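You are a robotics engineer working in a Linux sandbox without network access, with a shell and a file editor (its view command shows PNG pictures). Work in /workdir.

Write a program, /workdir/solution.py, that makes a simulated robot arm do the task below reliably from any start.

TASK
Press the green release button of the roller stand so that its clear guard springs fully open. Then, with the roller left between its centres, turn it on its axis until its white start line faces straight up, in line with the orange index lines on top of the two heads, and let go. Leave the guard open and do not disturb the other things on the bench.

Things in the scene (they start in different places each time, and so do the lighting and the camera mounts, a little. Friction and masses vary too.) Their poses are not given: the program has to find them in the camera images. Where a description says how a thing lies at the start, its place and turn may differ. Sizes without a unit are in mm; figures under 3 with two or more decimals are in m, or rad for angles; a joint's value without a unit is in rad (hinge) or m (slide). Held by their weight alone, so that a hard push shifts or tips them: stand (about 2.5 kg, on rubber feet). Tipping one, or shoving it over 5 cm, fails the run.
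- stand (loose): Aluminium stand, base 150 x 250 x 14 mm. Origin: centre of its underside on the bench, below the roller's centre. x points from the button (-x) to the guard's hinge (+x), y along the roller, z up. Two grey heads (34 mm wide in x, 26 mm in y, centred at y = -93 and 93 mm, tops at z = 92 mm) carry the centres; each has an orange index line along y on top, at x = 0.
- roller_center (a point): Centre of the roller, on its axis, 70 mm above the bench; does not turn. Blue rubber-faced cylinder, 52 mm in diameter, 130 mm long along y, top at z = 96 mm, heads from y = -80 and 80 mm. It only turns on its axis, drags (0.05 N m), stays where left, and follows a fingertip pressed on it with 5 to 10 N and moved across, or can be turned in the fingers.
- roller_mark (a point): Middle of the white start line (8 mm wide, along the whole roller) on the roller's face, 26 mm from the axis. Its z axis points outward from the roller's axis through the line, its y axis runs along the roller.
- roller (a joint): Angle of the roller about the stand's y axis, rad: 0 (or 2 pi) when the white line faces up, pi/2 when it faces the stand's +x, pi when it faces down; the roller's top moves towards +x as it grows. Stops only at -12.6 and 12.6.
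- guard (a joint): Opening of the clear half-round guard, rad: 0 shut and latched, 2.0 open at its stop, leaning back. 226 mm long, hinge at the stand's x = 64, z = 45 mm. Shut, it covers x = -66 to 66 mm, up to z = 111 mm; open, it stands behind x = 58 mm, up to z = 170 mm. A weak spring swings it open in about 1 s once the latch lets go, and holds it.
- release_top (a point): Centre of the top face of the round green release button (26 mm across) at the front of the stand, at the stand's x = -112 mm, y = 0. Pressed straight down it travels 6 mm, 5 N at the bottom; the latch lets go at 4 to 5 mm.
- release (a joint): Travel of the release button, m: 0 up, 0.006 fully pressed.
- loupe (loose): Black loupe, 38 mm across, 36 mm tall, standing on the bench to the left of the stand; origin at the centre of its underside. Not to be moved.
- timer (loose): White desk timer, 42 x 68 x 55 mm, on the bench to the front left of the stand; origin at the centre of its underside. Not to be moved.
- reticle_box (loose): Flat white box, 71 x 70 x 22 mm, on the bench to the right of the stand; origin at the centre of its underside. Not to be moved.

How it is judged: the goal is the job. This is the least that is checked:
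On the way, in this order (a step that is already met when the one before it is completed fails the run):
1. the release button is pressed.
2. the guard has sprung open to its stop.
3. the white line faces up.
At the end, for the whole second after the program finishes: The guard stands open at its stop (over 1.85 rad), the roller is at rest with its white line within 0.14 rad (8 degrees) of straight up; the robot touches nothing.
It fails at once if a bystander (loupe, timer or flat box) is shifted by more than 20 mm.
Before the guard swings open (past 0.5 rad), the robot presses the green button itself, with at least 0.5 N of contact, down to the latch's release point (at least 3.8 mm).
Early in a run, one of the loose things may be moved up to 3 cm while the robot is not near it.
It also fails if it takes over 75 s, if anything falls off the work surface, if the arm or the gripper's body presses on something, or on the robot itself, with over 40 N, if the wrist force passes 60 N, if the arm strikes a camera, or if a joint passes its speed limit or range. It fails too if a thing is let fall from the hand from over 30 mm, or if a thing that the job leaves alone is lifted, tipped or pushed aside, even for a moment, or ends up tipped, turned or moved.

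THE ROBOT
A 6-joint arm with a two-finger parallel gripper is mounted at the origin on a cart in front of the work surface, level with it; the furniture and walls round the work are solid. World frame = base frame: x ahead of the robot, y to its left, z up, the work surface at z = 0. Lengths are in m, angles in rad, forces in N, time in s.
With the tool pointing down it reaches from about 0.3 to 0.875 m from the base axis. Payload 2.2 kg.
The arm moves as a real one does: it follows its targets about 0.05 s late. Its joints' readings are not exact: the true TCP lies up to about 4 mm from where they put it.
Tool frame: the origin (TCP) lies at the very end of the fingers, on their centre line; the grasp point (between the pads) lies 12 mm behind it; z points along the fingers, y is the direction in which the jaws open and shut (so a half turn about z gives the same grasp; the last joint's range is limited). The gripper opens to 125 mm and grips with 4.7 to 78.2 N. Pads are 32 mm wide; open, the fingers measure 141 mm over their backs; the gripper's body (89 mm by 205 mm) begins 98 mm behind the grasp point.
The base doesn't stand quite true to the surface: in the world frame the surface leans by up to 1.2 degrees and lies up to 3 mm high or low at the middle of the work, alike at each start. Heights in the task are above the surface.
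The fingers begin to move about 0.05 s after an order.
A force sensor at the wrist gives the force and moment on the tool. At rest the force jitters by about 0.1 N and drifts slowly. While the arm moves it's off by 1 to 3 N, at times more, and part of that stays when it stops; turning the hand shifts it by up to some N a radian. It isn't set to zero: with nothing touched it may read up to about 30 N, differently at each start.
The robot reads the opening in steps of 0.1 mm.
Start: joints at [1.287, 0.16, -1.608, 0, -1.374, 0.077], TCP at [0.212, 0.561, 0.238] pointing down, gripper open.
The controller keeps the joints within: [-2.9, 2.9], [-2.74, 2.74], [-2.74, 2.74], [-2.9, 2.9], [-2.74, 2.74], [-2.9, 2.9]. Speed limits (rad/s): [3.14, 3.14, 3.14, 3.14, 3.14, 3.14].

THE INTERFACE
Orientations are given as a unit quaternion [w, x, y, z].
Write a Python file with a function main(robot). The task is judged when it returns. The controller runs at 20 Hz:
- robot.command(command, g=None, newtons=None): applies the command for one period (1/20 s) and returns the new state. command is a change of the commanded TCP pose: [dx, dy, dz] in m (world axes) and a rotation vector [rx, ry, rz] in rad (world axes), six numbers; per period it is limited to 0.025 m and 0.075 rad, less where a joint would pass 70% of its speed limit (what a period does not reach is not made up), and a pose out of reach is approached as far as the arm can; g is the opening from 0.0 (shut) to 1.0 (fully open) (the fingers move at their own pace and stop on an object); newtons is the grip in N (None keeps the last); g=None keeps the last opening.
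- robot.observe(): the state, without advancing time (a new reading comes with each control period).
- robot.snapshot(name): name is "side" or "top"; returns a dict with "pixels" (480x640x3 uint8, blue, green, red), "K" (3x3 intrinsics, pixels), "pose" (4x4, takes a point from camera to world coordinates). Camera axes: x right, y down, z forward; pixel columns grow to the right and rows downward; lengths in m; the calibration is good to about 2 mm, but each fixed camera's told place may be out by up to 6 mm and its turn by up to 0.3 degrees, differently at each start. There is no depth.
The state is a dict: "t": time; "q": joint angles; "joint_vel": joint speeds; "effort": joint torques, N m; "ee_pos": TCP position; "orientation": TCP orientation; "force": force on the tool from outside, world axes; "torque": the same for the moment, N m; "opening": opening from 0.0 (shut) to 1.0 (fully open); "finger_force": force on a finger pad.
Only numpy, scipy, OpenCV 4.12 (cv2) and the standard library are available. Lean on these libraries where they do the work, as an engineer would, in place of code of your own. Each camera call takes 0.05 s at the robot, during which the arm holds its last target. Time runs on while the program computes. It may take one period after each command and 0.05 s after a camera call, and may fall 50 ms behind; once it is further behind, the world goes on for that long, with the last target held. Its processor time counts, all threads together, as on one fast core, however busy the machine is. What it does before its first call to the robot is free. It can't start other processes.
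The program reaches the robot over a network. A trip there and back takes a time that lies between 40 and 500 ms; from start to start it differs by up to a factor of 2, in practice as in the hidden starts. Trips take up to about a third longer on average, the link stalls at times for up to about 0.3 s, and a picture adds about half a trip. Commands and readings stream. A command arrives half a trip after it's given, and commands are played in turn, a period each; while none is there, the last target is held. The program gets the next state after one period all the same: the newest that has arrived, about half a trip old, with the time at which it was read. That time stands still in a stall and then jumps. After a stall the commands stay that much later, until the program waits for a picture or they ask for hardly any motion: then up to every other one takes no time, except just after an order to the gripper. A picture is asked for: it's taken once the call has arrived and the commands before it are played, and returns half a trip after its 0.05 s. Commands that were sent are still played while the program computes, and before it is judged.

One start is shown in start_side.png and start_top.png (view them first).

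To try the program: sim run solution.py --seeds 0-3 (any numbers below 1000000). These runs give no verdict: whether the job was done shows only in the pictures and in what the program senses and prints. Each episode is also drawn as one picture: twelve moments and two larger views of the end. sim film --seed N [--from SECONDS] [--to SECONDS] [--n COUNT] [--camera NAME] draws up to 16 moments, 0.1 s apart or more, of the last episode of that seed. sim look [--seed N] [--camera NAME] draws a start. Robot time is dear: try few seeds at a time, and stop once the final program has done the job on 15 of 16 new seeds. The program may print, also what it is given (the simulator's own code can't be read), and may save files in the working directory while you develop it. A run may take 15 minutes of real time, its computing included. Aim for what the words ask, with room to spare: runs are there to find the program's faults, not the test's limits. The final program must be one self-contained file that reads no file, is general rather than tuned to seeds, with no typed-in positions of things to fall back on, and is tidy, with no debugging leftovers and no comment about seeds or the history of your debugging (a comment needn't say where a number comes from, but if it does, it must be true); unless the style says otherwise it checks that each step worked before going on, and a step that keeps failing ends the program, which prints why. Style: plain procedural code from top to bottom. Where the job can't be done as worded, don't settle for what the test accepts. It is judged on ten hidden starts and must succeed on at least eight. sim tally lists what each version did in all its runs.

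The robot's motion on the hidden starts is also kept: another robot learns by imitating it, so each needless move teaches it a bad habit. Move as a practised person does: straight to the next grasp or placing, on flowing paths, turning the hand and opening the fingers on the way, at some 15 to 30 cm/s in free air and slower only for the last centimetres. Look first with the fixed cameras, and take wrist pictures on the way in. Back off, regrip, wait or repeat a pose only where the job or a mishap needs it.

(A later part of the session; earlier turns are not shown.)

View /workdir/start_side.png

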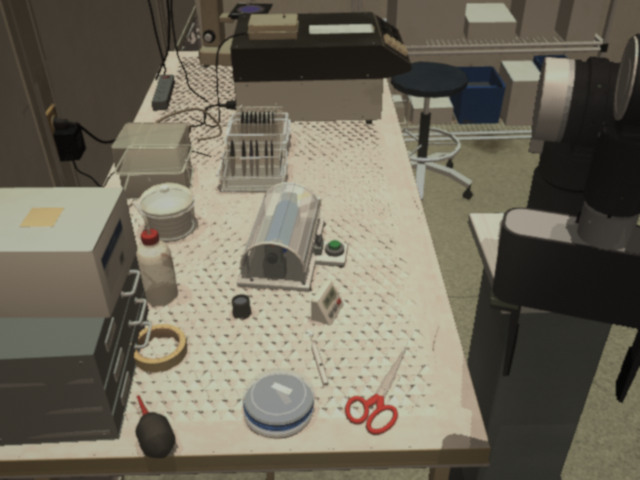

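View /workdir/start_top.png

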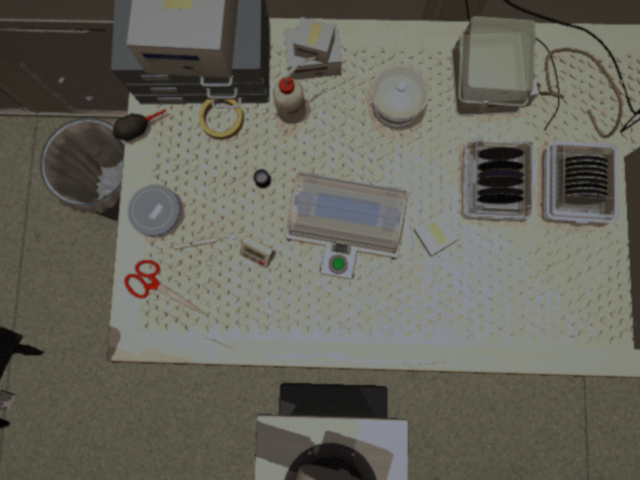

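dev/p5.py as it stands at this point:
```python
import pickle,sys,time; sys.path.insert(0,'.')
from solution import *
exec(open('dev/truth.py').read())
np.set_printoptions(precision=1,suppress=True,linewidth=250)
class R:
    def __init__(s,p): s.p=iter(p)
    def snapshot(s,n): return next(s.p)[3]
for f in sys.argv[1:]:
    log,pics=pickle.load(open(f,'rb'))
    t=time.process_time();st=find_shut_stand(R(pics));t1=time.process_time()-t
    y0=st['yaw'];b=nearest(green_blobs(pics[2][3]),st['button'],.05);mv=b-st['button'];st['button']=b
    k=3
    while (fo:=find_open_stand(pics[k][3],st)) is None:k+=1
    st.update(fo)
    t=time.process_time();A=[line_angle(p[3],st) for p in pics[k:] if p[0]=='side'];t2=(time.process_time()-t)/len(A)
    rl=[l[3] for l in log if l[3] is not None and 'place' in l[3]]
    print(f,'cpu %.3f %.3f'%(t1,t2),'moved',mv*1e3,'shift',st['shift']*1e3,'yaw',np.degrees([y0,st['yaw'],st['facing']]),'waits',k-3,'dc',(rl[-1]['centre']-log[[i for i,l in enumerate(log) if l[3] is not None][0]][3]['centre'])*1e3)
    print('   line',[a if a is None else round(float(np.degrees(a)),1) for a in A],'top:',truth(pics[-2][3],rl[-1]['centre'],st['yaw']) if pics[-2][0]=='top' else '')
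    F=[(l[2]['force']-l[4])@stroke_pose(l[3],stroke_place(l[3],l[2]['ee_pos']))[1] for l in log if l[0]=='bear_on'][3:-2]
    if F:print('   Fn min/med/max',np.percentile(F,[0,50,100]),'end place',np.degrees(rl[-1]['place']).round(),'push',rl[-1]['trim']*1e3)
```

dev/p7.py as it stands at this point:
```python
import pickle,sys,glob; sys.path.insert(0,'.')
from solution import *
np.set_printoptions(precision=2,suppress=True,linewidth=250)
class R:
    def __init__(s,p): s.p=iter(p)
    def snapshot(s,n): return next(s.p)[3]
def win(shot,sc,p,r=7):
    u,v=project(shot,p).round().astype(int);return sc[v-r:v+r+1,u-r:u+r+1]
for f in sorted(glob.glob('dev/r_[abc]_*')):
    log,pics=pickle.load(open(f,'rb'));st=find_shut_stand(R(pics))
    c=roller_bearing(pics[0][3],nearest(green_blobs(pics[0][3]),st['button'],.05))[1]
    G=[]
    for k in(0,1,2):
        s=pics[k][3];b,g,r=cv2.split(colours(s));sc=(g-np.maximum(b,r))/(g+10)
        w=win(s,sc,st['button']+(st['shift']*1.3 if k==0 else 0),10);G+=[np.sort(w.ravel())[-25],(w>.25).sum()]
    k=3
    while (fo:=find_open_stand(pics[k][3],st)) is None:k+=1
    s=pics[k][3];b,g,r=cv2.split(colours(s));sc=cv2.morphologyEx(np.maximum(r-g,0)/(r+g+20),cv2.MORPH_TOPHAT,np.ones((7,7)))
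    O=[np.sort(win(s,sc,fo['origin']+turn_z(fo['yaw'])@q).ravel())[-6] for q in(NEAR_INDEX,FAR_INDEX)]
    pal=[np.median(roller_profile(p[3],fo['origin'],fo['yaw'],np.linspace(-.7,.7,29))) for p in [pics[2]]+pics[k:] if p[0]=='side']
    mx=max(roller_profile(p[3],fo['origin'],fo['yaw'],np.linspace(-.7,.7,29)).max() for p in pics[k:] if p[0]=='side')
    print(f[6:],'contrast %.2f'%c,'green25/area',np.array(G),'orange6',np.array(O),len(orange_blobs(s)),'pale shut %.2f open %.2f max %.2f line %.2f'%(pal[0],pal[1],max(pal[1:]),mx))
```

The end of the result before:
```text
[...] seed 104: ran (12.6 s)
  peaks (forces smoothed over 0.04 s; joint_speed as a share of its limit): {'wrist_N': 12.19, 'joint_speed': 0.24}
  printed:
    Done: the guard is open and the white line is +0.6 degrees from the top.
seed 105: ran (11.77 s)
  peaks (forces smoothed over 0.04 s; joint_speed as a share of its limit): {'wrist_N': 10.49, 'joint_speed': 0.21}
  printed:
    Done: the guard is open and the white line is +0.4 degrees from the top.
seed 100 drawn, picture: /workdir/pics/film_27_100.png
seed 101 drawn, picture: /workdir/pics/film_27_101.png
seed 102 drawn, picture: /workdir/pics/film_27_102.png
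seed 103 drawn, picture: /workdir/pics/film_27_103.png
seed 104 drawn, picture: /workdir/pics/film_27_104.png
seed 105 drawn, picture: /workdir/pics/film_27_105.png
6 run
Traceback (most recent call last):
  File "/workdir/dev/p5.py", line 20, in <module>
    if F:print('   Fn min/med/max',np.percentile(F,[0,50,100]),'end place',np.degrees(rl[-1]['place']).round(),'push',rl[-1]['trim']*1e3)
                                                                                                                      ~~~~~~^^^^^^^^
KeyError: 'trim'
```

```bash
cd /workdir; python3 dev/p5.py dev/r_[cs]_* | grep line | cut -c1-190
cat >> dev/p7.py <<'E'
    D=[sorted(np.linalg.norm(q-fo['origin']-turn_z(fo['yaw'])@NEAR_INDEX)*1e3 for q in orange_blobs(p[3]))[:2] for p in pics[k:] if p[0]=='side']
    print('   ZZ nearest max %.1f second min %.0f'%(max(d[0] for d in D),min(d[1] for d in D)))
E
python3 dev/p7.py | grep ZZ
cat > dev/ends.py <<'E'
import cv2,sys,numpy as np
L=[]
for f in sys.argv[1:]:
    im=cv2.imread(f)[675:,600:][110:330,130:400];im=cv2.resize(im,None,fx=1.7,fy=1.7,interpolation=cv2.INTER_CUBIC)
    cv2.putText(im,f.split('_')[-1][:-4],(5,25),0,.8,(0,0,255),2);L.append(im)
n=3 if len(L)==6 else 4
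while len(L)%n:L.append(L[0]*0)
cv2.imwrite('dev/S.png',np.vstack([np.hstack(L[i:i+n]) for i in range(0,len(L),n)]))
E
python3 dev/ends.py pics/film_27_*
```

View /workdir/dev/S.png

```text
   line [None, None, None, -39.1, 1.0, 3.0, 3.2] top: (np.float64(3.5), np.float64(-13.3))
   line [-64.9, -2.9, 0.3, 4.0, 4.0] top: (np.float64(4.6), np.float64(-16.3))
   line [None, None, None, -45.1, -2.3, 0.8, 3.3, 3.3] top: (np.float64(3.6), np.float64(11.3))
   line [None, None, None, -68.2, -7.3, -0.4, 2.1, 2.1] top: (np.float64(2.1), np.float64(-4.4))
   line [None, None, None, -29.1, -1.2, -0.1, -0.5] top: (np.float64(-0.7), np.float64(7.9))
   line [None, None, None, None, -2.3, -1.4, -1.8] top: (np.float64(-1.6), np.float64(11.7))
   line [None, None, None, -45.7, -40.4, -40.4, -40.4, 14.5, 19.9, 19.9, 19.9, 1.0, -0.1, -0.1, -0.3] top: (np.float64(0.1), np.float64(11.3))
   line [None, None, None, None, -1.6, -40.1, -43.8, -42.6, -42.6, 13.0, 19.5, 19.7, 20.0, 0.5, -0.2, -0.2, -0.2] top: (np.float64(-0.0), np.float64(11.7))
   ZZ nearest max 0.2 second min 178
   ZZ nearest max 1.8 second min 71
   ZZ nearest max 0.3 second min 189
   ZZ nearest max 0.2 second min 187
   ZZ nearest max 0.2 second min 186
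   ZZ nearest max 1.3 second min 182
   ZZ nearest max 2.0 second min 189
   ZZ nearest max 0.1 second min 185
   ZZ nearest max 0.2 second min 183
   ZZ nearest max 2.0 second min 188
   ZZ nearest max 1.3 second min 185
   ZZ nearest max 1.3 second min 188
```

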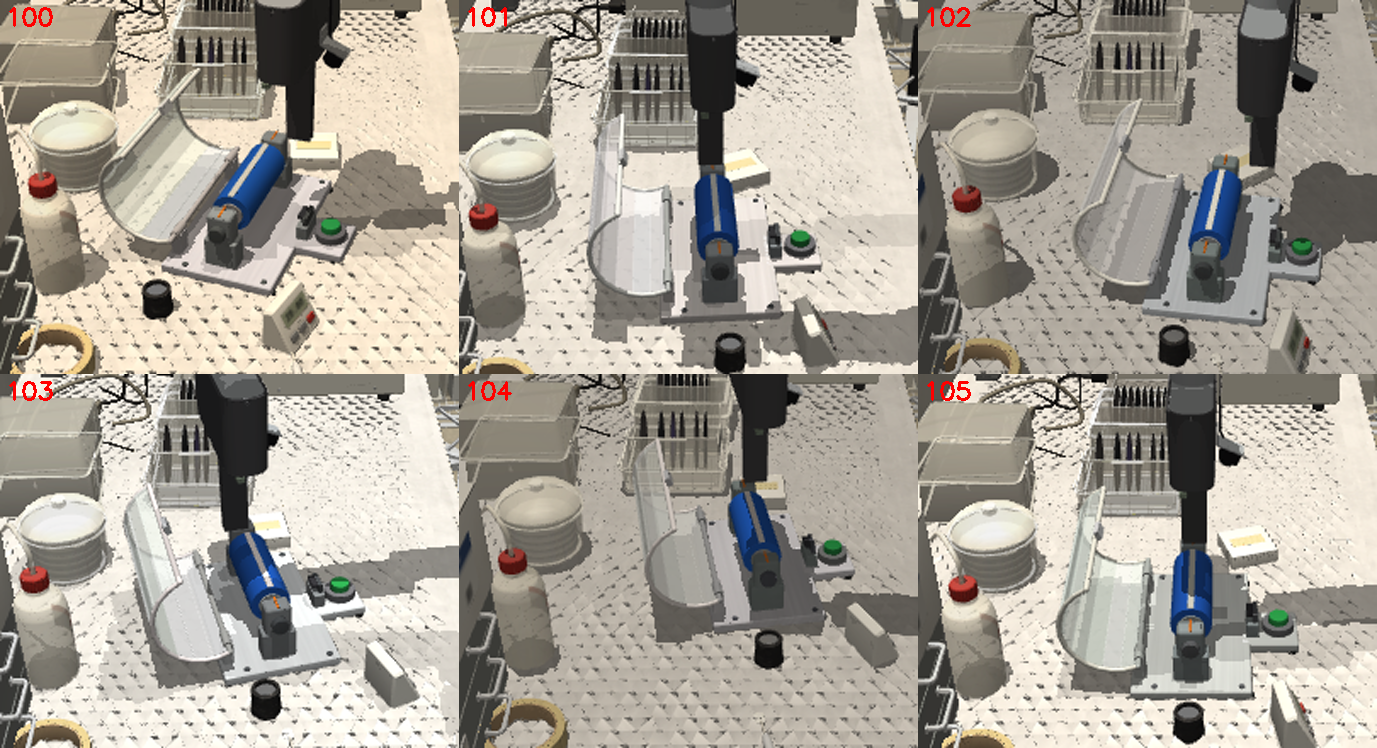

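```bash
cd /workdir; cat solution.py
```

```text
"""Open the roller stand's guard and turn the roller until its white line is up.

The shut fingers press the button, then turn the roller in one stroke: up its
front, round the fingertip's edge and across its top. The wrist force keeps the
pressure, and the side camera says where to stop.
"""
import cv2
import numpy as np
from scipy import ndimage
from scipy.interpolate import BPoly
from scipy.spatial.transform import Rotation

PERIOD = 0.05
UP = np.array([0.0, 0.0, 1.0])
TRIES = 3

# The TCP's commanded place at the start; the first reading lies some mm off it.
START_TARGET = np.array([0.212, 0.561, 0.238])
# How the arm yields (m/N): outwards from its base, sideways and upwards.
COMPLIANCE = 1e-3 * np.array([[0.9, 0.0, 0.25], [0.0, 0.5, 0.0], [0.25, 0.0, 0.14]])

# The stand, in its own frame (m).
BUTTON = np.array([-0.112, 0.0, 0.036])  # the height was measured by touch
BUTTON_TRAVEL = 0.006
NEAR_INDEX = np.array([0.0, 0.093, 0.092])  # near and far as seen from the side camera
FAR_INDEX = np.array([0.0, -0.093, 0.092])
AXIS_HEIGHT = 0.070
RADIUS = 0.026
HALF_LENGTH = 0.065
LINE_HALF_WIDTH = 0.004
DRAG = 0.05 / RADIUS  # N at the roller's face

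# The stroke. A place on it is the angle (rad) by which the roller has turned
# since the middle of the fingertip lay on top of it.
TIP_HALF_WIDTH = 0.016
STROKE_FIRST, STROKE_LAST = -3.55, 1.85
STROKE_Y = -0.038  # clear of the latch, and behind the part that the camera reads
STROKE_SPEED = 1.8  # rad/s
PRESSURE = 7.5  # N

SIGHT = np.radians(60.0)  # the line shows this far round from where the roller faces the camera
AIM_TOLERANCE = np.radians(2.5)
DONE_TOLERANCE = np.radians(4.5)


class Failure(Exception):
    """A step of the job that cannot be completed."""


# ---------------------------------------------------------------- pictures

def turn_z(yaw):
    return Rotation.from_euler("z", yaw).as_matrix()


def colours(shot):
    """The picture with the camera's black level taken off."""
    black = np.percentile(shot["pixels"][::4, ::4], 0.5, axis=(0, 1))
    return np.maximum(shot["pixels"] - black.astype(np.float32), 0)


def project(shot, points):
    local = (points - shot["pose"][:3, 3]) @ shot["pose"][:3, :3] @ shot["K"].T
    return local[..., :2] / local[..., 2:]


def back_project(shot, column, row, height):
    eye = shot["pose"][:3, 3]
    ray = shot["pose"][:3, :3] @ np.linalg.solve(shot["K"], [column, row, 1.0])
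    return eye + ray * (height - eye[2]) / ray[2]


def paleness_at(shot, points):
    """Red over blue at a grid of world points: 0.15 to 0.5 on the roller's blue and about 1
    on white, in light or shade."""
    pixels = project(shot, points).astype(np.float32)
    blue, _, red = cv2.split(cv2.remap(colours(shot), pixels, None, cv2.INTER_LINEAR) + 8)
    return red / blue


def find_blobs(shot, excess, min_area, height):
    """World points, at the given height, of the patches in which `excess` is positive."""
    _, labels, stats, _ = cv2.connectedComponentsWithStats((excess > 0).astype(np.uint8))
    points = []
    for label in 1 + np.flatnonzero(stats[1:, cv2.CC_STAT_AREA] >= min_area):
        left, top, columns, rows = stats[label, :4]
        box = np.s_[top:top + rows, left:left + columns]
        row, column = ndimage.center_of_mass(excess[box] * (labels[box] == label))
        points.append(back_project(shot, left + column, top + row, height))
    return points


def green_blobs(shot):
    blue, green, red = cv2.split(colours(shot))
    return find_blobs(shot, (green - np.maximum(blue, red)) / (green + 10) - 0.22, 25, BUTTON[2])


def orange_blobs(shot):
    _, green, red = cv2.split(colours(shot))
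    redness = np.maximum(red - green, 0) / (red + green + 20)
    ridge = cv2.morphologyEx(redness, cv2.MORPH_TOPHAT, np.ones((7, 7)))
    return find_blobs(shot, ridge - 0.07, 6, NEAR_INDEX[2])


def nearest(points, expected, reach):
    close = [p for p in points if np.linalg.norm((p - expected)[:2]) < reach]
    return min(close, key=lambda p: np.linalg.norm((p - expected)[:2]), default=None)


def roller_bearing(top, button):
    """The stand's yaw at which a roller-sized patch is bluest against its rim, and that contrast."""
    x, y = np.mgrid[-0.036:0.037:0.003, -0.075:0.076:0.003].reshape(2, -1)
    inside = (abs(x) < RADIUS) & (abs(y) < HALF_LENGTH)
    patch = np.c_[x, y, np.full_like(x, AXIS_HEIGHT)] - BUTTON
    yaws = np.radians(np.arange(-60.0, 61.0))
    pale = np.log(paleness_at(top, button + patch @ turn_z(yaws).transpose(0, 2, 1)))
    contrast = pale[:, ~inside].mean(axis=1) - pale[:, inside].mean(axis=1)
    return yaws[contrast.argmax()], contrast.max()


def find_shut_stand(robot):
    """The stand: its yaw, its button as the side camera places it, and that camera's error
    (`shift`, to be added to get a world position)."""
    for _ in range(TRIES):
        top, side = robot.snapshot("top"), robot.snapshot("side")
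        in_side = green_blobs(side)
        for from_top in green_blobs(top):
            from_side = nearest(in_side, from_top, 0.045)
            if from_side is None:
                continue
            yaw, contrast = roller_bearing(top, from_top)
            if contrast > 0.03:
                # The side camera looks along y, so the top one counts for more there.
                return {"button": from_side, "yaw": yaw, "shift": [0.5, 0.75, 0.0] * (from_top - from_side)}
    raise Failure("the stand's button and roller were not found in the pictures")


def roller_profile(side, origin, yaw, angles):
    """Paleness of the roller's near half at the given angles from its top."""
    angle, y = np.meshgrid(angles, np.linspace(0.010, 0.054, 14), indexing="ij")
    face = np.stack([RADIUS * np.sin(angle), y, AXIS_HEIGHT + RADIUS * np.cos(angle)], axis=-1)
    return np.median(paleness_at(side, origin + face @ turn_z(yaw).T), axis=1)


def find_open_stand(side, stand):
    """Origin and yaw of the stand from its index lines; None while the guard veils the roller."""
    orange = orange_blobs(side)
    near = nearest(orange, stand["button"] + turn_z(stand["yaw"]) @ (NEAR_INDEX - BUTTON), 0.04)
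    if near is None:
        return None
    yaw = np.angle(complex(*(stand["button"] - near)[:2]) / complex(*(BUTTON - NEAR_INDEX)[:2]))
    far = nearest(orange, near + turn_z(yaw) @ (FAR_INDEX - NEAR_INDEX), 0.02)
    if far is not None:
        yaw = np.arctan2(far[0] - near[0], near[1] - far[1])
    origin = near - turn_z(yaw) @ NEAR_INDEX
    if np.median(roller_profile(side, origin, yaw, np.linspace(-0.7, 0.7, 29))) > 0.6:
        return None
    eye = turn_z(yaw).T @ (side["pose"][:3, 3] - origin)
    return {"origin": origin, "yaw": yaw, "facing": np.arctan2(eye[0], eye[2] - AXIS_HEIGHT)}


def line_angle(side, stand):
    """Angle of the white line from the index lines, or None while it is out of sight."""
    origin, axes = stand["origin"], turn_z(stand["yaw"])
    near = nearest(orange_blobs(side), origin + axes @ NEAR_INDEX, 0.012)
    if near is not None:
        origin = origin + axes[:, 0] * (axes[:, 0] @ (near - origin))
    half_line = LINE_HALF_WIDTH / RADIUS
    across = np.linspace(-1.0, 1.0, 201) * np.sin(SIGHT - half_line)
    pale = roller_profile(side, origin, stand["yaw"], stand["facing"] + np.arcsin(across))
    rubber = np.median(pale)
    labels, count = ndimage.label(pale > rubber + 0.62 * (1 - rubber))
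    if count == 0 or rubber > 0.75:
        return None
    band = across[labels == 1 + np.bincount(labels)[1:].argmax()]
    # Near the roller's outline only the line's inner edge can be told from the background.
    if band[0] == across[0]:
        return stand["facing"] + np.arcsin(band[-1]) - half_line
    if band[-1] == across[-1]:
        return stand["facing"] + np.arcsin(band[0]) + half_line
    return stand["facing"] + np.arcsin(band.mean())


# ------------------------------------------------------------------ motion

def send(arm, position, yaw=None):
    """Command one period, with the fingers shut and pointing down. `arm` holds the robot and
    its commanded pose; at the stand's yaw the jaws lie along the roller."""
    yaw = arm["yaw"] if yaw is None else yaw
    change = np.r_[position - arm["position"], (yaw - arm["yaw"]) * UP]
    arm.update(state=arm["robot"].command(change, 0.0, 30.0), position=position, yaw=yaw)


def force(arm):
    return arm["state"]["force"] - arm["tare"]


def glide(arm, points, speed, yaw=None, end_speed=0.0):
    """Follow the Bezier curve from the commanded position over the points, easing in and out."""
    curve = BPoly(np.array([arm["position"], *points])[:, None], [0, 1])(np.linspace(0, 1, 100))
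    along = np.r_[0, np.cumsum(np.linalg.norm(np.diff(curve, axis=0), axis=1))]
    ramp = 0.2 + speed
    times = np.arange(PERIOD / 2, along[-1] / speed + ramp, PERIOD)
    ease = np.sin(np.pi / 2 * np.minimum(times / ramp, 1)) ** 2
    pace = ease * (end_speed + (speed - end_speed) * ease[::-1])
    start_yaw, turn = arm["yaw"], 0.0 if yaw is None else yaw - arm["yaw"]
    for share in np.cumsum(pace) / pace.sum():
        position = np.array([np.interp(share * along[-1], along, axis) for axis in curve.T])
        send(arm, position, start_yaw + share * turn)


# -------------------------------------------------------------- the button

def press_button(arm, button):
    """Press the button to its stop; returns the TCP's height there, or None if no stop was felt."""
    glide(arm, [button + 0.025 * UP, button + 0.008 * UP], 0.15, end_speed=0.025)
    floor = arm["position"][2]
    for _ in range(100):
        height, push = arm["state"]["ee_pos"][2], force(arm)[2]
        if push > 6.0:
            return height
        if height < button[2] - 0.02:
            break
        # Aim one travel below the last free reading, so that late readings do no harm; then creep.
        if push < 1.4:
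            floor = height - BUTTON_TRAVEL - 0.0005
        elif height - floor < 0.002:
            floor -= 0.0003
        send(arm, arm["position"] - UP * np.clip(arm["position"][2] - floor, 0, 0.025 * PERIOD))
    return None


def open_guard(arm, stand):
    """Press the button and see the guard open. Adds what that shows to `stand`; returns the picture."""
    robot = arm["robot"]
    # The wide fingertip presses off centre, to miss the latch's housing behind the button.
    aside = turn_z(stand["yaw"]) @ [-0.008, 0.0, 0.0]
    hover = stand["button"] + stand["shift"] + aside + 0.045 * UP
    glide(arm, [hover + 0.06 * UP, hover], 0.28, stand["yaw"])
    for attempt in range(TRIES):
        # The stand may have been moved since it was last seen.
        seen = nearest(green_blobs(robot.snapshot("side")), stand["button"], 0.05)
        if seen is None:
            continue
        stand["button"] = seen
        arm["state"] = robot.observe()
        arm["tare"] = arm["state"]["force"]
        button = seen + stand["shift"] + (1 + attempt / 2) * aside
        stop = press_button(arm, button)
        glide(arm, [button + 0.034 * UP], 0.15)
        if stop is None:
            continue
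        for _ in range(10):
            side = robot.snapshot("side")
            found = find_open_stand(side, stand)
            if found is not None:
                stand.update(found, axis_height=stop + BUTTON_TRAVEL - BUTTON[2] + AXIS_HEIGHT)
                return side
    raise Failure("the button could not be pressed so that the guard opened")


# -------------------------------------------------------------- the roller

def stroke_pose(roll, place):
    """The TCP's position at a place on the stroke, and the contact's normal and tangent there."""
    flat = np.clip(place, -TIP_HALF_WIDTH / RADIUS, TIP_HALF_WIDTH / RADIUS)
    edge = np.clip(place - flat, -np.pi / 2, np.pi / 2)
    across = turn_z(roll["yaw"])[:, 0]
    normal = np.sin(edge) * across + np.cos(edge) * UP
    tangent = np.cos(edge) * across - np.sin(edge) * UP
    offset = normal + flat * across + (place - flat - edge) * tangent
    return roll["centre"] + RADIUS * offset, normal, tangent


def stroke_place(roll, position):
    """The place on the stroke that is nearest to a TCP position."""
    x, _, z = turn_z(roll["yaw"]).T @ (position - roll["centre"])
    flat = np.clip(x, -TIP_HALF_WIDTH, TIP_HALF_WIDTH)
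    return (flat + np.sign(x) * max(-z, 0.0)) / RADIUS + np.arctan2(x - flat, max(z, 1e-6))


def arm_yield(position, effort):
    """How far the command must lead the TCP for the finger to exert `effort`."""
    outward = turn_z(np.arctan2(position[1], position[0]))
    return outward @ COMPLIANCE @ outward.T @ effort


def feel_roller(arm, roll):
    """Refine the roller's axis by touch and trim the pressure, once for each new reading."""
    state = arm["state"]
    if np.linalg.norm(force(arm)) > 30.0:
        raise Failure("the hand met too much force on the roller")
    if state["t"] <= roll["read_at"]:
        return
    roll["read_at"] = state["t"]
    point, normal, _ = stroke_pose(roll, stroke_place(roll, state["ee_pos"]))
    pressure = force(arm) @ normal
    if pressure > 2.5:
        roll["centre"] = roll["centre"] + 0.3 * normal * (normal @ (state["ee_pos"] - point))
    softness = max(normal @ arm_yield(point, normal), COMPLIANCE[2, 2])
    roll["trim"] = np.clip(roll["trim"] + 0.1 * (pressure - PRESSURE) * softness * normal, -0.005, 0.005)


def bear_on(arm, roll, load=1.0):
    """Command the present place on the stroke, pushed in by as much as the arm yields."""
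    point, normal, tangent = stroke_pose(roll, roll["place"])
    send(arm, point + roll["trim"] + load * arm_yield(point, roll["drag"] * tangent - PRESSURE * normal))


def land(arm, roll, place):
    """Bring the finger against the roller's front, at a place on the stroke."""
    point, normal, _ = stroke_pose(roll, place)
    hover = point + 0.012 * normal
    over = np.r_[hover[:2] + 0.008 * normal[:2], max(hover[2], arm["position"][2])]
    glide(arm, [over, over, hover], 0.2, roll["yaw"], end_speed=0.03)
    for _ in range(60):
        position = arm["state"]["ee_pos"]
        gap = normal @ (position - point)
        if force(arm) @ normal > 3.0:
            # The pressure is left a moment to build up before it is trimmed.
            roll.update(centre=roll["centre"] + gap * normal, place=place, drag=0.0, trim=np.zeros(3),
                        read_at=arm["state"]["t"] + 0.2)
            return
        if gap < -0.018:
            break
        # Staying within 8 mm of the last reading bounds the force, however late the readings come.
        ahead = normal @ (position - arm["position"])
        send(arm, arm["position"] - normal * np.clip(0.008 - ahead, 0, 0.03 * PERIOD))
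    raise Failure("the roller was not felt where the cameras put it")


def roll_to(arm, roll, goal):
    """Roll on to a place on the stroke, leaning into the roller's drag."""
    way, pace = np.sign(goal - roll["place"]), 0.0
    while roll["place"] != goal or abs(way * DRAG - roll["drag"]) > 0.3:
        left = abs(goal - roll["place"])
        pace = min(STROKE_SPEED, pace + 10.0 * PERIOD, np.sqrt(10.0 * left))
        roll["place"] = goal if left <= pace * PERIOD else roll["place"] + way * pace * PERIOD
        roll["drag"] += 0.5 * (way * DRAG - roll["drag"])
        feel_roller(arm, roll)
        bear_on(arm, roll)


def lift_off(arm, roll):
    """Take the pressure off without dragging the roller, and rise clear of it."""
    roll["drag"] = 0.0
    for load in (0.6, 0.2):
        bear_on(arm, roll, load)
    point, normal, _ = stroke_pose(roll, roll["place"])
    clear = point + roll["trim"] + 0.012 * normal
    glide(arm, [clear, clear, np.r_[clear[:2], roll["centre"][2] + RADIUS + 0.03]], 0.15)


def stroke(arm, roll, stand, angle):
    """One stroke that brings the line from `angle` (None if out of sight) to the top."""
    # A known turn is made low on the roller's front, with some room to spare below it.
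    land(arm, roll, STROKE_FIRST if angle is None else STROKE_FIRST + 0.4 + max(angle, 0.0))
    # A line that is out of sight has about this far to go at least.
    blind_turn = max(SIGHT - stand["facing"], SIGHT)
    for _ in range(12):
        turn = blind_turn if angle is None else -angle
        goal = np.clip(roll["place"] + turn, STROKE_FIRST, STROKE_LAST)
        if goal == roll["place"]:
            break
        roll_to(arm, roll, goal)
        if angle is not None:
            bear_on(arm, roll)  # a period for the arm to catch up before the line is measured
        angle = line_angle(arm["robot"].snapshot("side"), stand)
        if angle is not None and abs(angle) < AIM_TOLERANCE:
            break
    lift_off(arm, roll)


def turn_line_up(arm, stand, side):
    """Stroke the roller until, let go, its line is up; returns the angle that is left."""
    centre = stand["origin"] + stand["shift"] + turn_z(stand["yaw"]) @ [0.0, STROKE_Y, stand["axis_height"]]
    roll = {"centre": centre, "yaw": stand["yaw"]}
    angle = line_angle(side, stand)
    for _ in range(TRIES):
        stroke(arm, roll, stand, angle)
        angle = line_angle(arm["robot"].snapshot("side"), stand)
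        if angle is not None and abs(angle) < DONE_TOLERANCE:
            return angle
    raise Failure("the white line could not be brought to the top")


def main(robot):
    state = robot.observe()
    tool_x = Rotation.from_quat(state["orientation"], scalar_first=True).apply([1.0, 0.0, 0.0])
    arm = {"robot": robot, "state": state, "position": START_TARGET, "yaw": np.arctan2(tool_x[1], tool_x[0])}
    try:
        stand = find_shut_stand(robot)
        side = open_guard(arm, stand)
        angle = turn_line_up(arm, stand, side)
        print(f"Done: the guard is open and the white line is {np.degrees(angle):+.1f} degrees from the top.")
    except Failure as why:
        print(f"Stopped: {why}.")
```

```bash
cd /workdir; sim run solution.py --seeds 106-115 | grep -v drawn | grep -v printed; python3 dev/ends.py $(ls pics/film_*_10[6-9].png pics/film_*_11[0-5].png); sim tally
```

View /workdir/dev/S.png

```text
seed 106: ran (13.08 s)
  peaks (forces smoothed over 0.04 s; joint_speed as a share of its limit): {'wrist_N': 12.62, 'joint_speed': 0.2}
    Done: the guard is open and the white line is -2.4 degrees from the top.
seed 107: ran (13.27 s)
  peaks (forces smoothed over 0.04 s; joint_speed as a share of its limit): {'wrist_N': 11.5, 'joint_speed': 0.22}
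    Done: the guard is open and the white line is -0.8 degrees from the top.
seed 108: ran (12.86 s)
  peaks (forces smoothed over 0.04 s; joint_speed as a share of its limit): {'wrist_N': 12.1, 'joint_speed': 0.21}
    Done: the guard is open and the white line is -0.9 degrees from the top.
seed 109: ran (13.96 s)
  peaks (forces smoothed over 0.04 s; joint_speed as a share of its limit): {'wrist_N': 13.22, 'joint_speed': 0.21}
    Done: the guard is open and the white line is +2.4 degrees from the top.
seed 110: ran (12.37 s)
  peaks (forces smoothed over 0.04 s; joint_speed as a share of its limit): {'wrist_N': 12.17, 'joint_speed': 0.2}
    Done: the guard is open and the white line is -0.2 degrees from the top.
seed 111: ran (12.93 s)
  peaks (forces smoothed over 0.04 s; joint_speed as a share of its limit): {'wrist_N': 14.41, 'joint_speed': 0.2}
    Done: the guard is open and the white line is -0.3 degrees from the top.
seed 112: ran (14.88 s)
  peaks (forces smoothed over 0.04 s; joint_speed as a share of its limit): {'wrist_N': 12.47, 'joint_speed': 0.21}
    Done: the guard is open and the white line is +0.1 degrees from the top.
seed 113: ran (11.0 s)
  peaks (forces smoothed over 0.04 s; joint_speed as a share of its limit): {'wrist_N': 12.11, 'joint_speed': 0.25}
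    Done: the guard is open and the white line is +1.5 degrees from the top.
seed 114: ran (14.17 s)
  peaks (forces smoothed over 0.04 s; joint_speed as a share of its limit): {'wrist_N': 10.79, 'joint_speed': 0.23}
    Done: the guard is open and the white line is +1.4 degrees from the top.
seed 115: ran (12.22 s)
  peaks (forces smoothed over 0.04 s; joint_speed as a share of its limit): {'wrist_N': 9.44, 'joint_speed': 0.22}
    Done: the guard is open and the white line is +1.3 degrees from the top.
10 run
version 1, dev/grab.py: 6 runs, on seeds 0-5; peak wrist force 0 N, highest fall 0 mm, largest shift of a thing to be left alone 0 mm
version 2, dev/e1.py: 1 runs, on seeds 1; peak wrist force 19 N, highest fall 0 mm, largest shift of a thing to be left alone 0 mm
version 3, dev/e2.py: 2 runs, on seeds 0,3; peak wrist force 10 N, highest fall 0 mm, largest shift of a thing to be left alone 0 mm
version 4, dev/w.py: 4 runs, on seeds 1-2,4-5; peak wrist force 27 N, highest fall 0 mm, largest shift of a thing to be left alone 0 mm
version 5, dev/w.py: 6 runs, on seeds 2,5-9; peak wrist force 13 N, highest fall 0 mm, largest shift of a thing to be left alone 0 mm
version 6, dev/w.py: 2 runs, on seeds 8-9; peak wrist force 12 N, highest fall 0 mm, largest shift of a thing to be left alone 0 mm
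version 7, solution.py as it stands: 16 runs, on seeds 100-115; peak wrist force 14 N, highest fall 0 mm, largest shift of a thing to be left alone 0 mm
```

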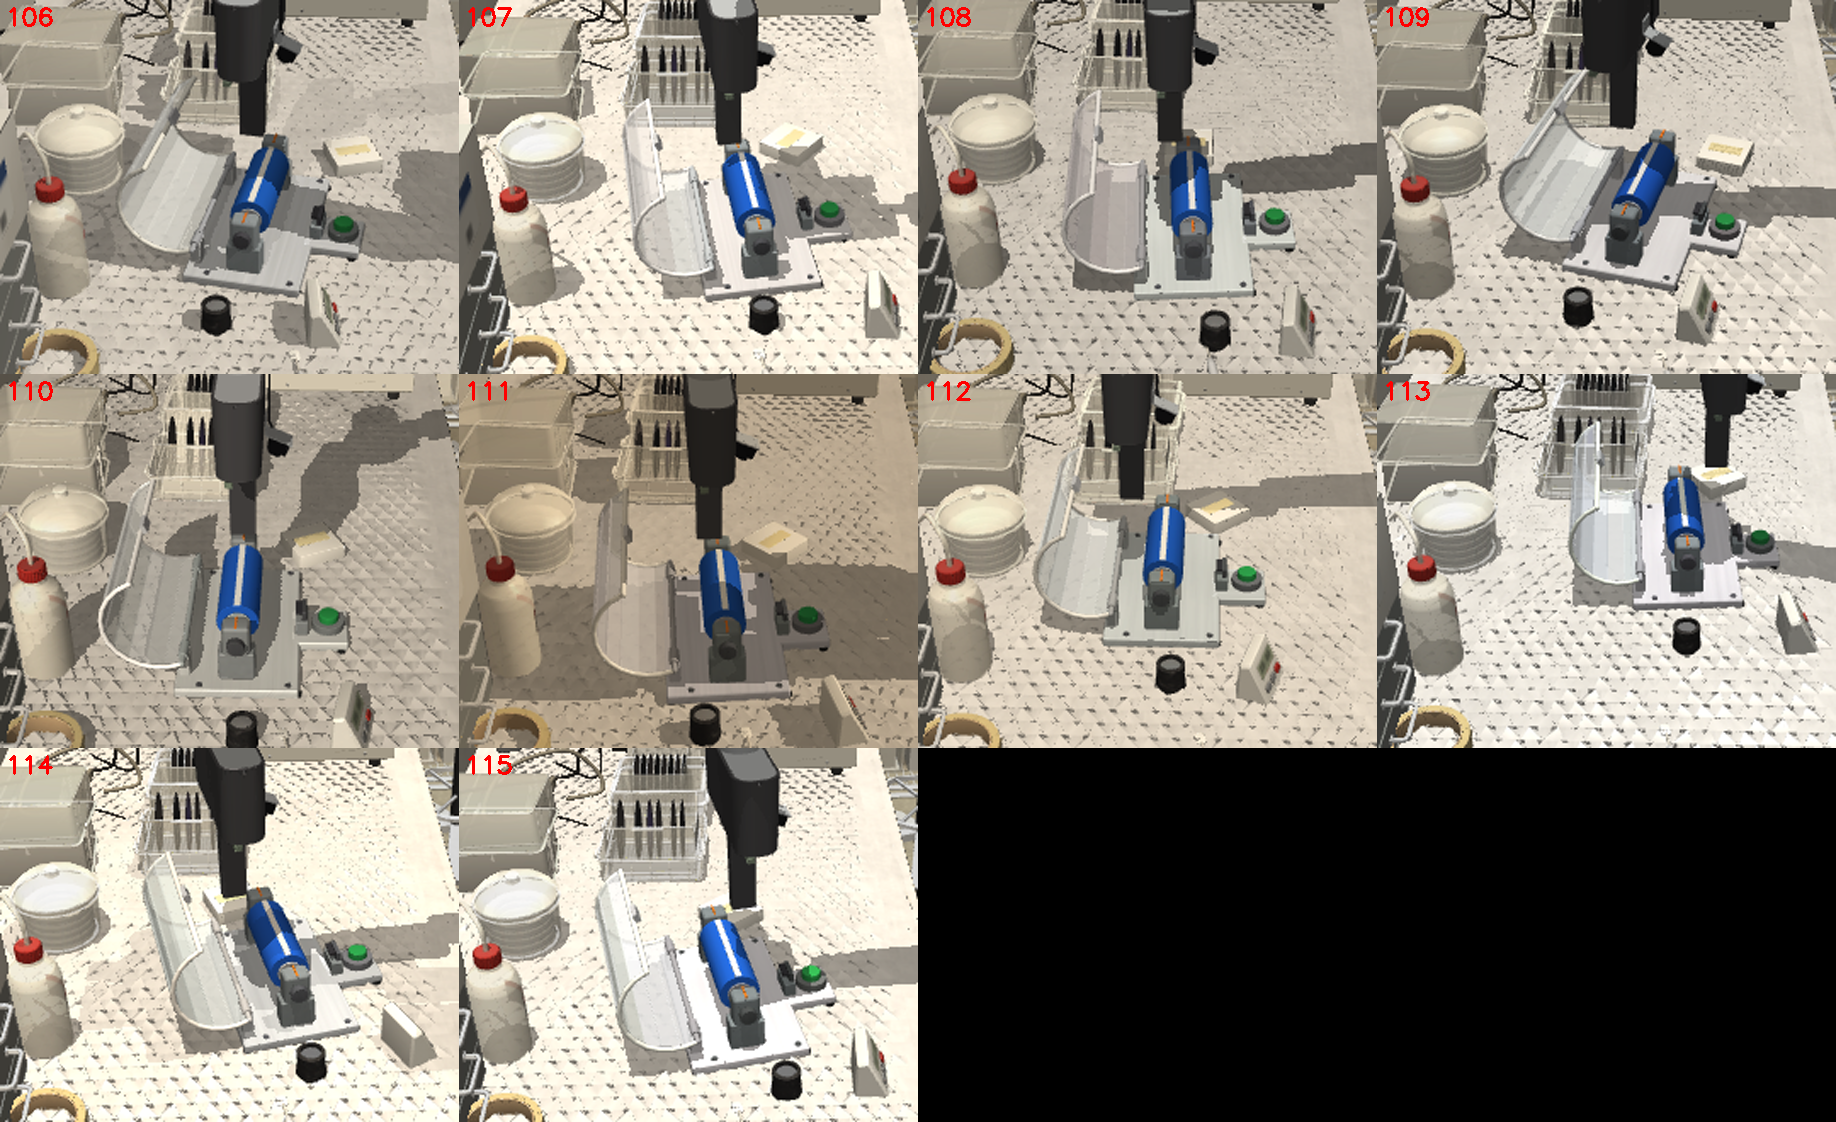

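```bash
cd /workdir; sim film --seed 112 --from 3.5 --to 14 --n 16 --camera side; rm -rf __pycache__; cp "$(ls -t pics/*.png | head -1)" dev/S.png
```

View /workdir/dev/S.png

```text
picture: /workdir/pics/part_0_112.png
```

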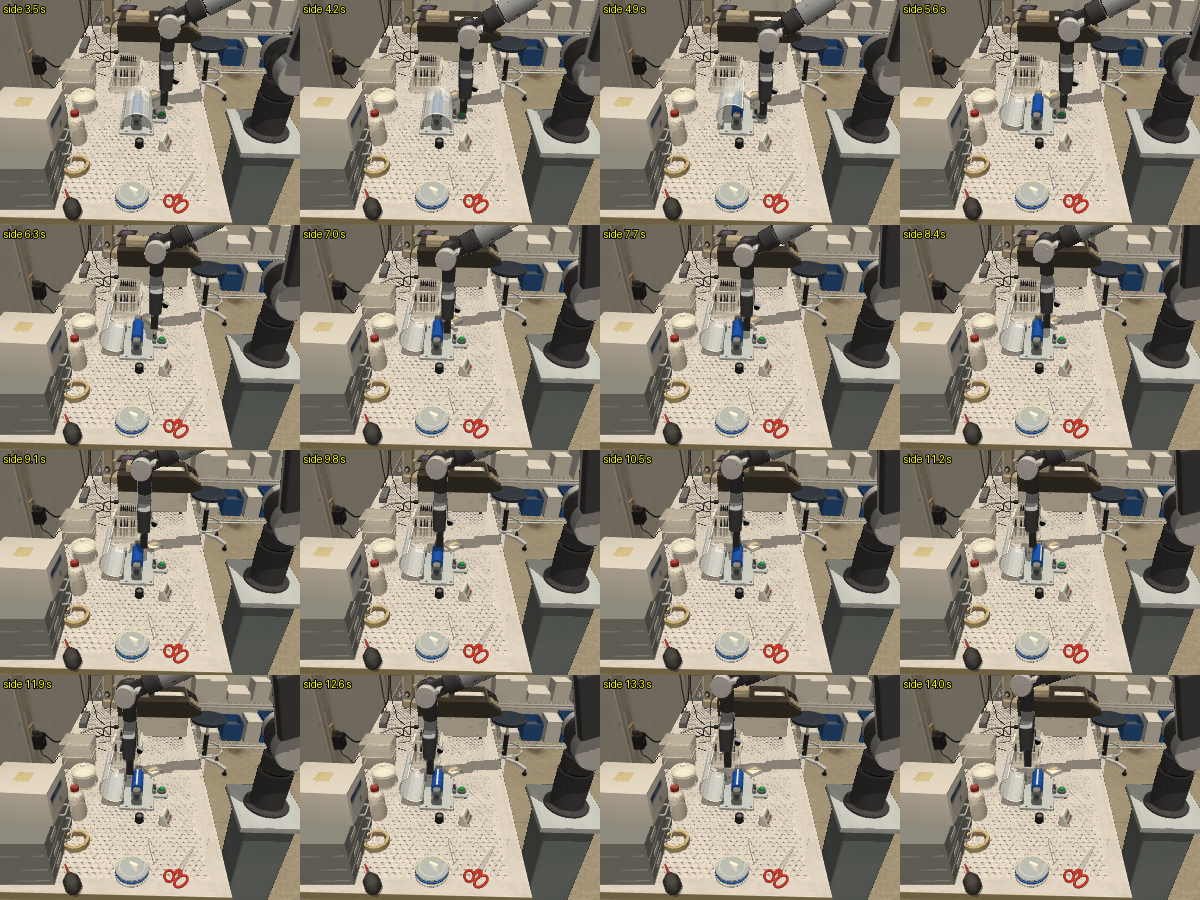

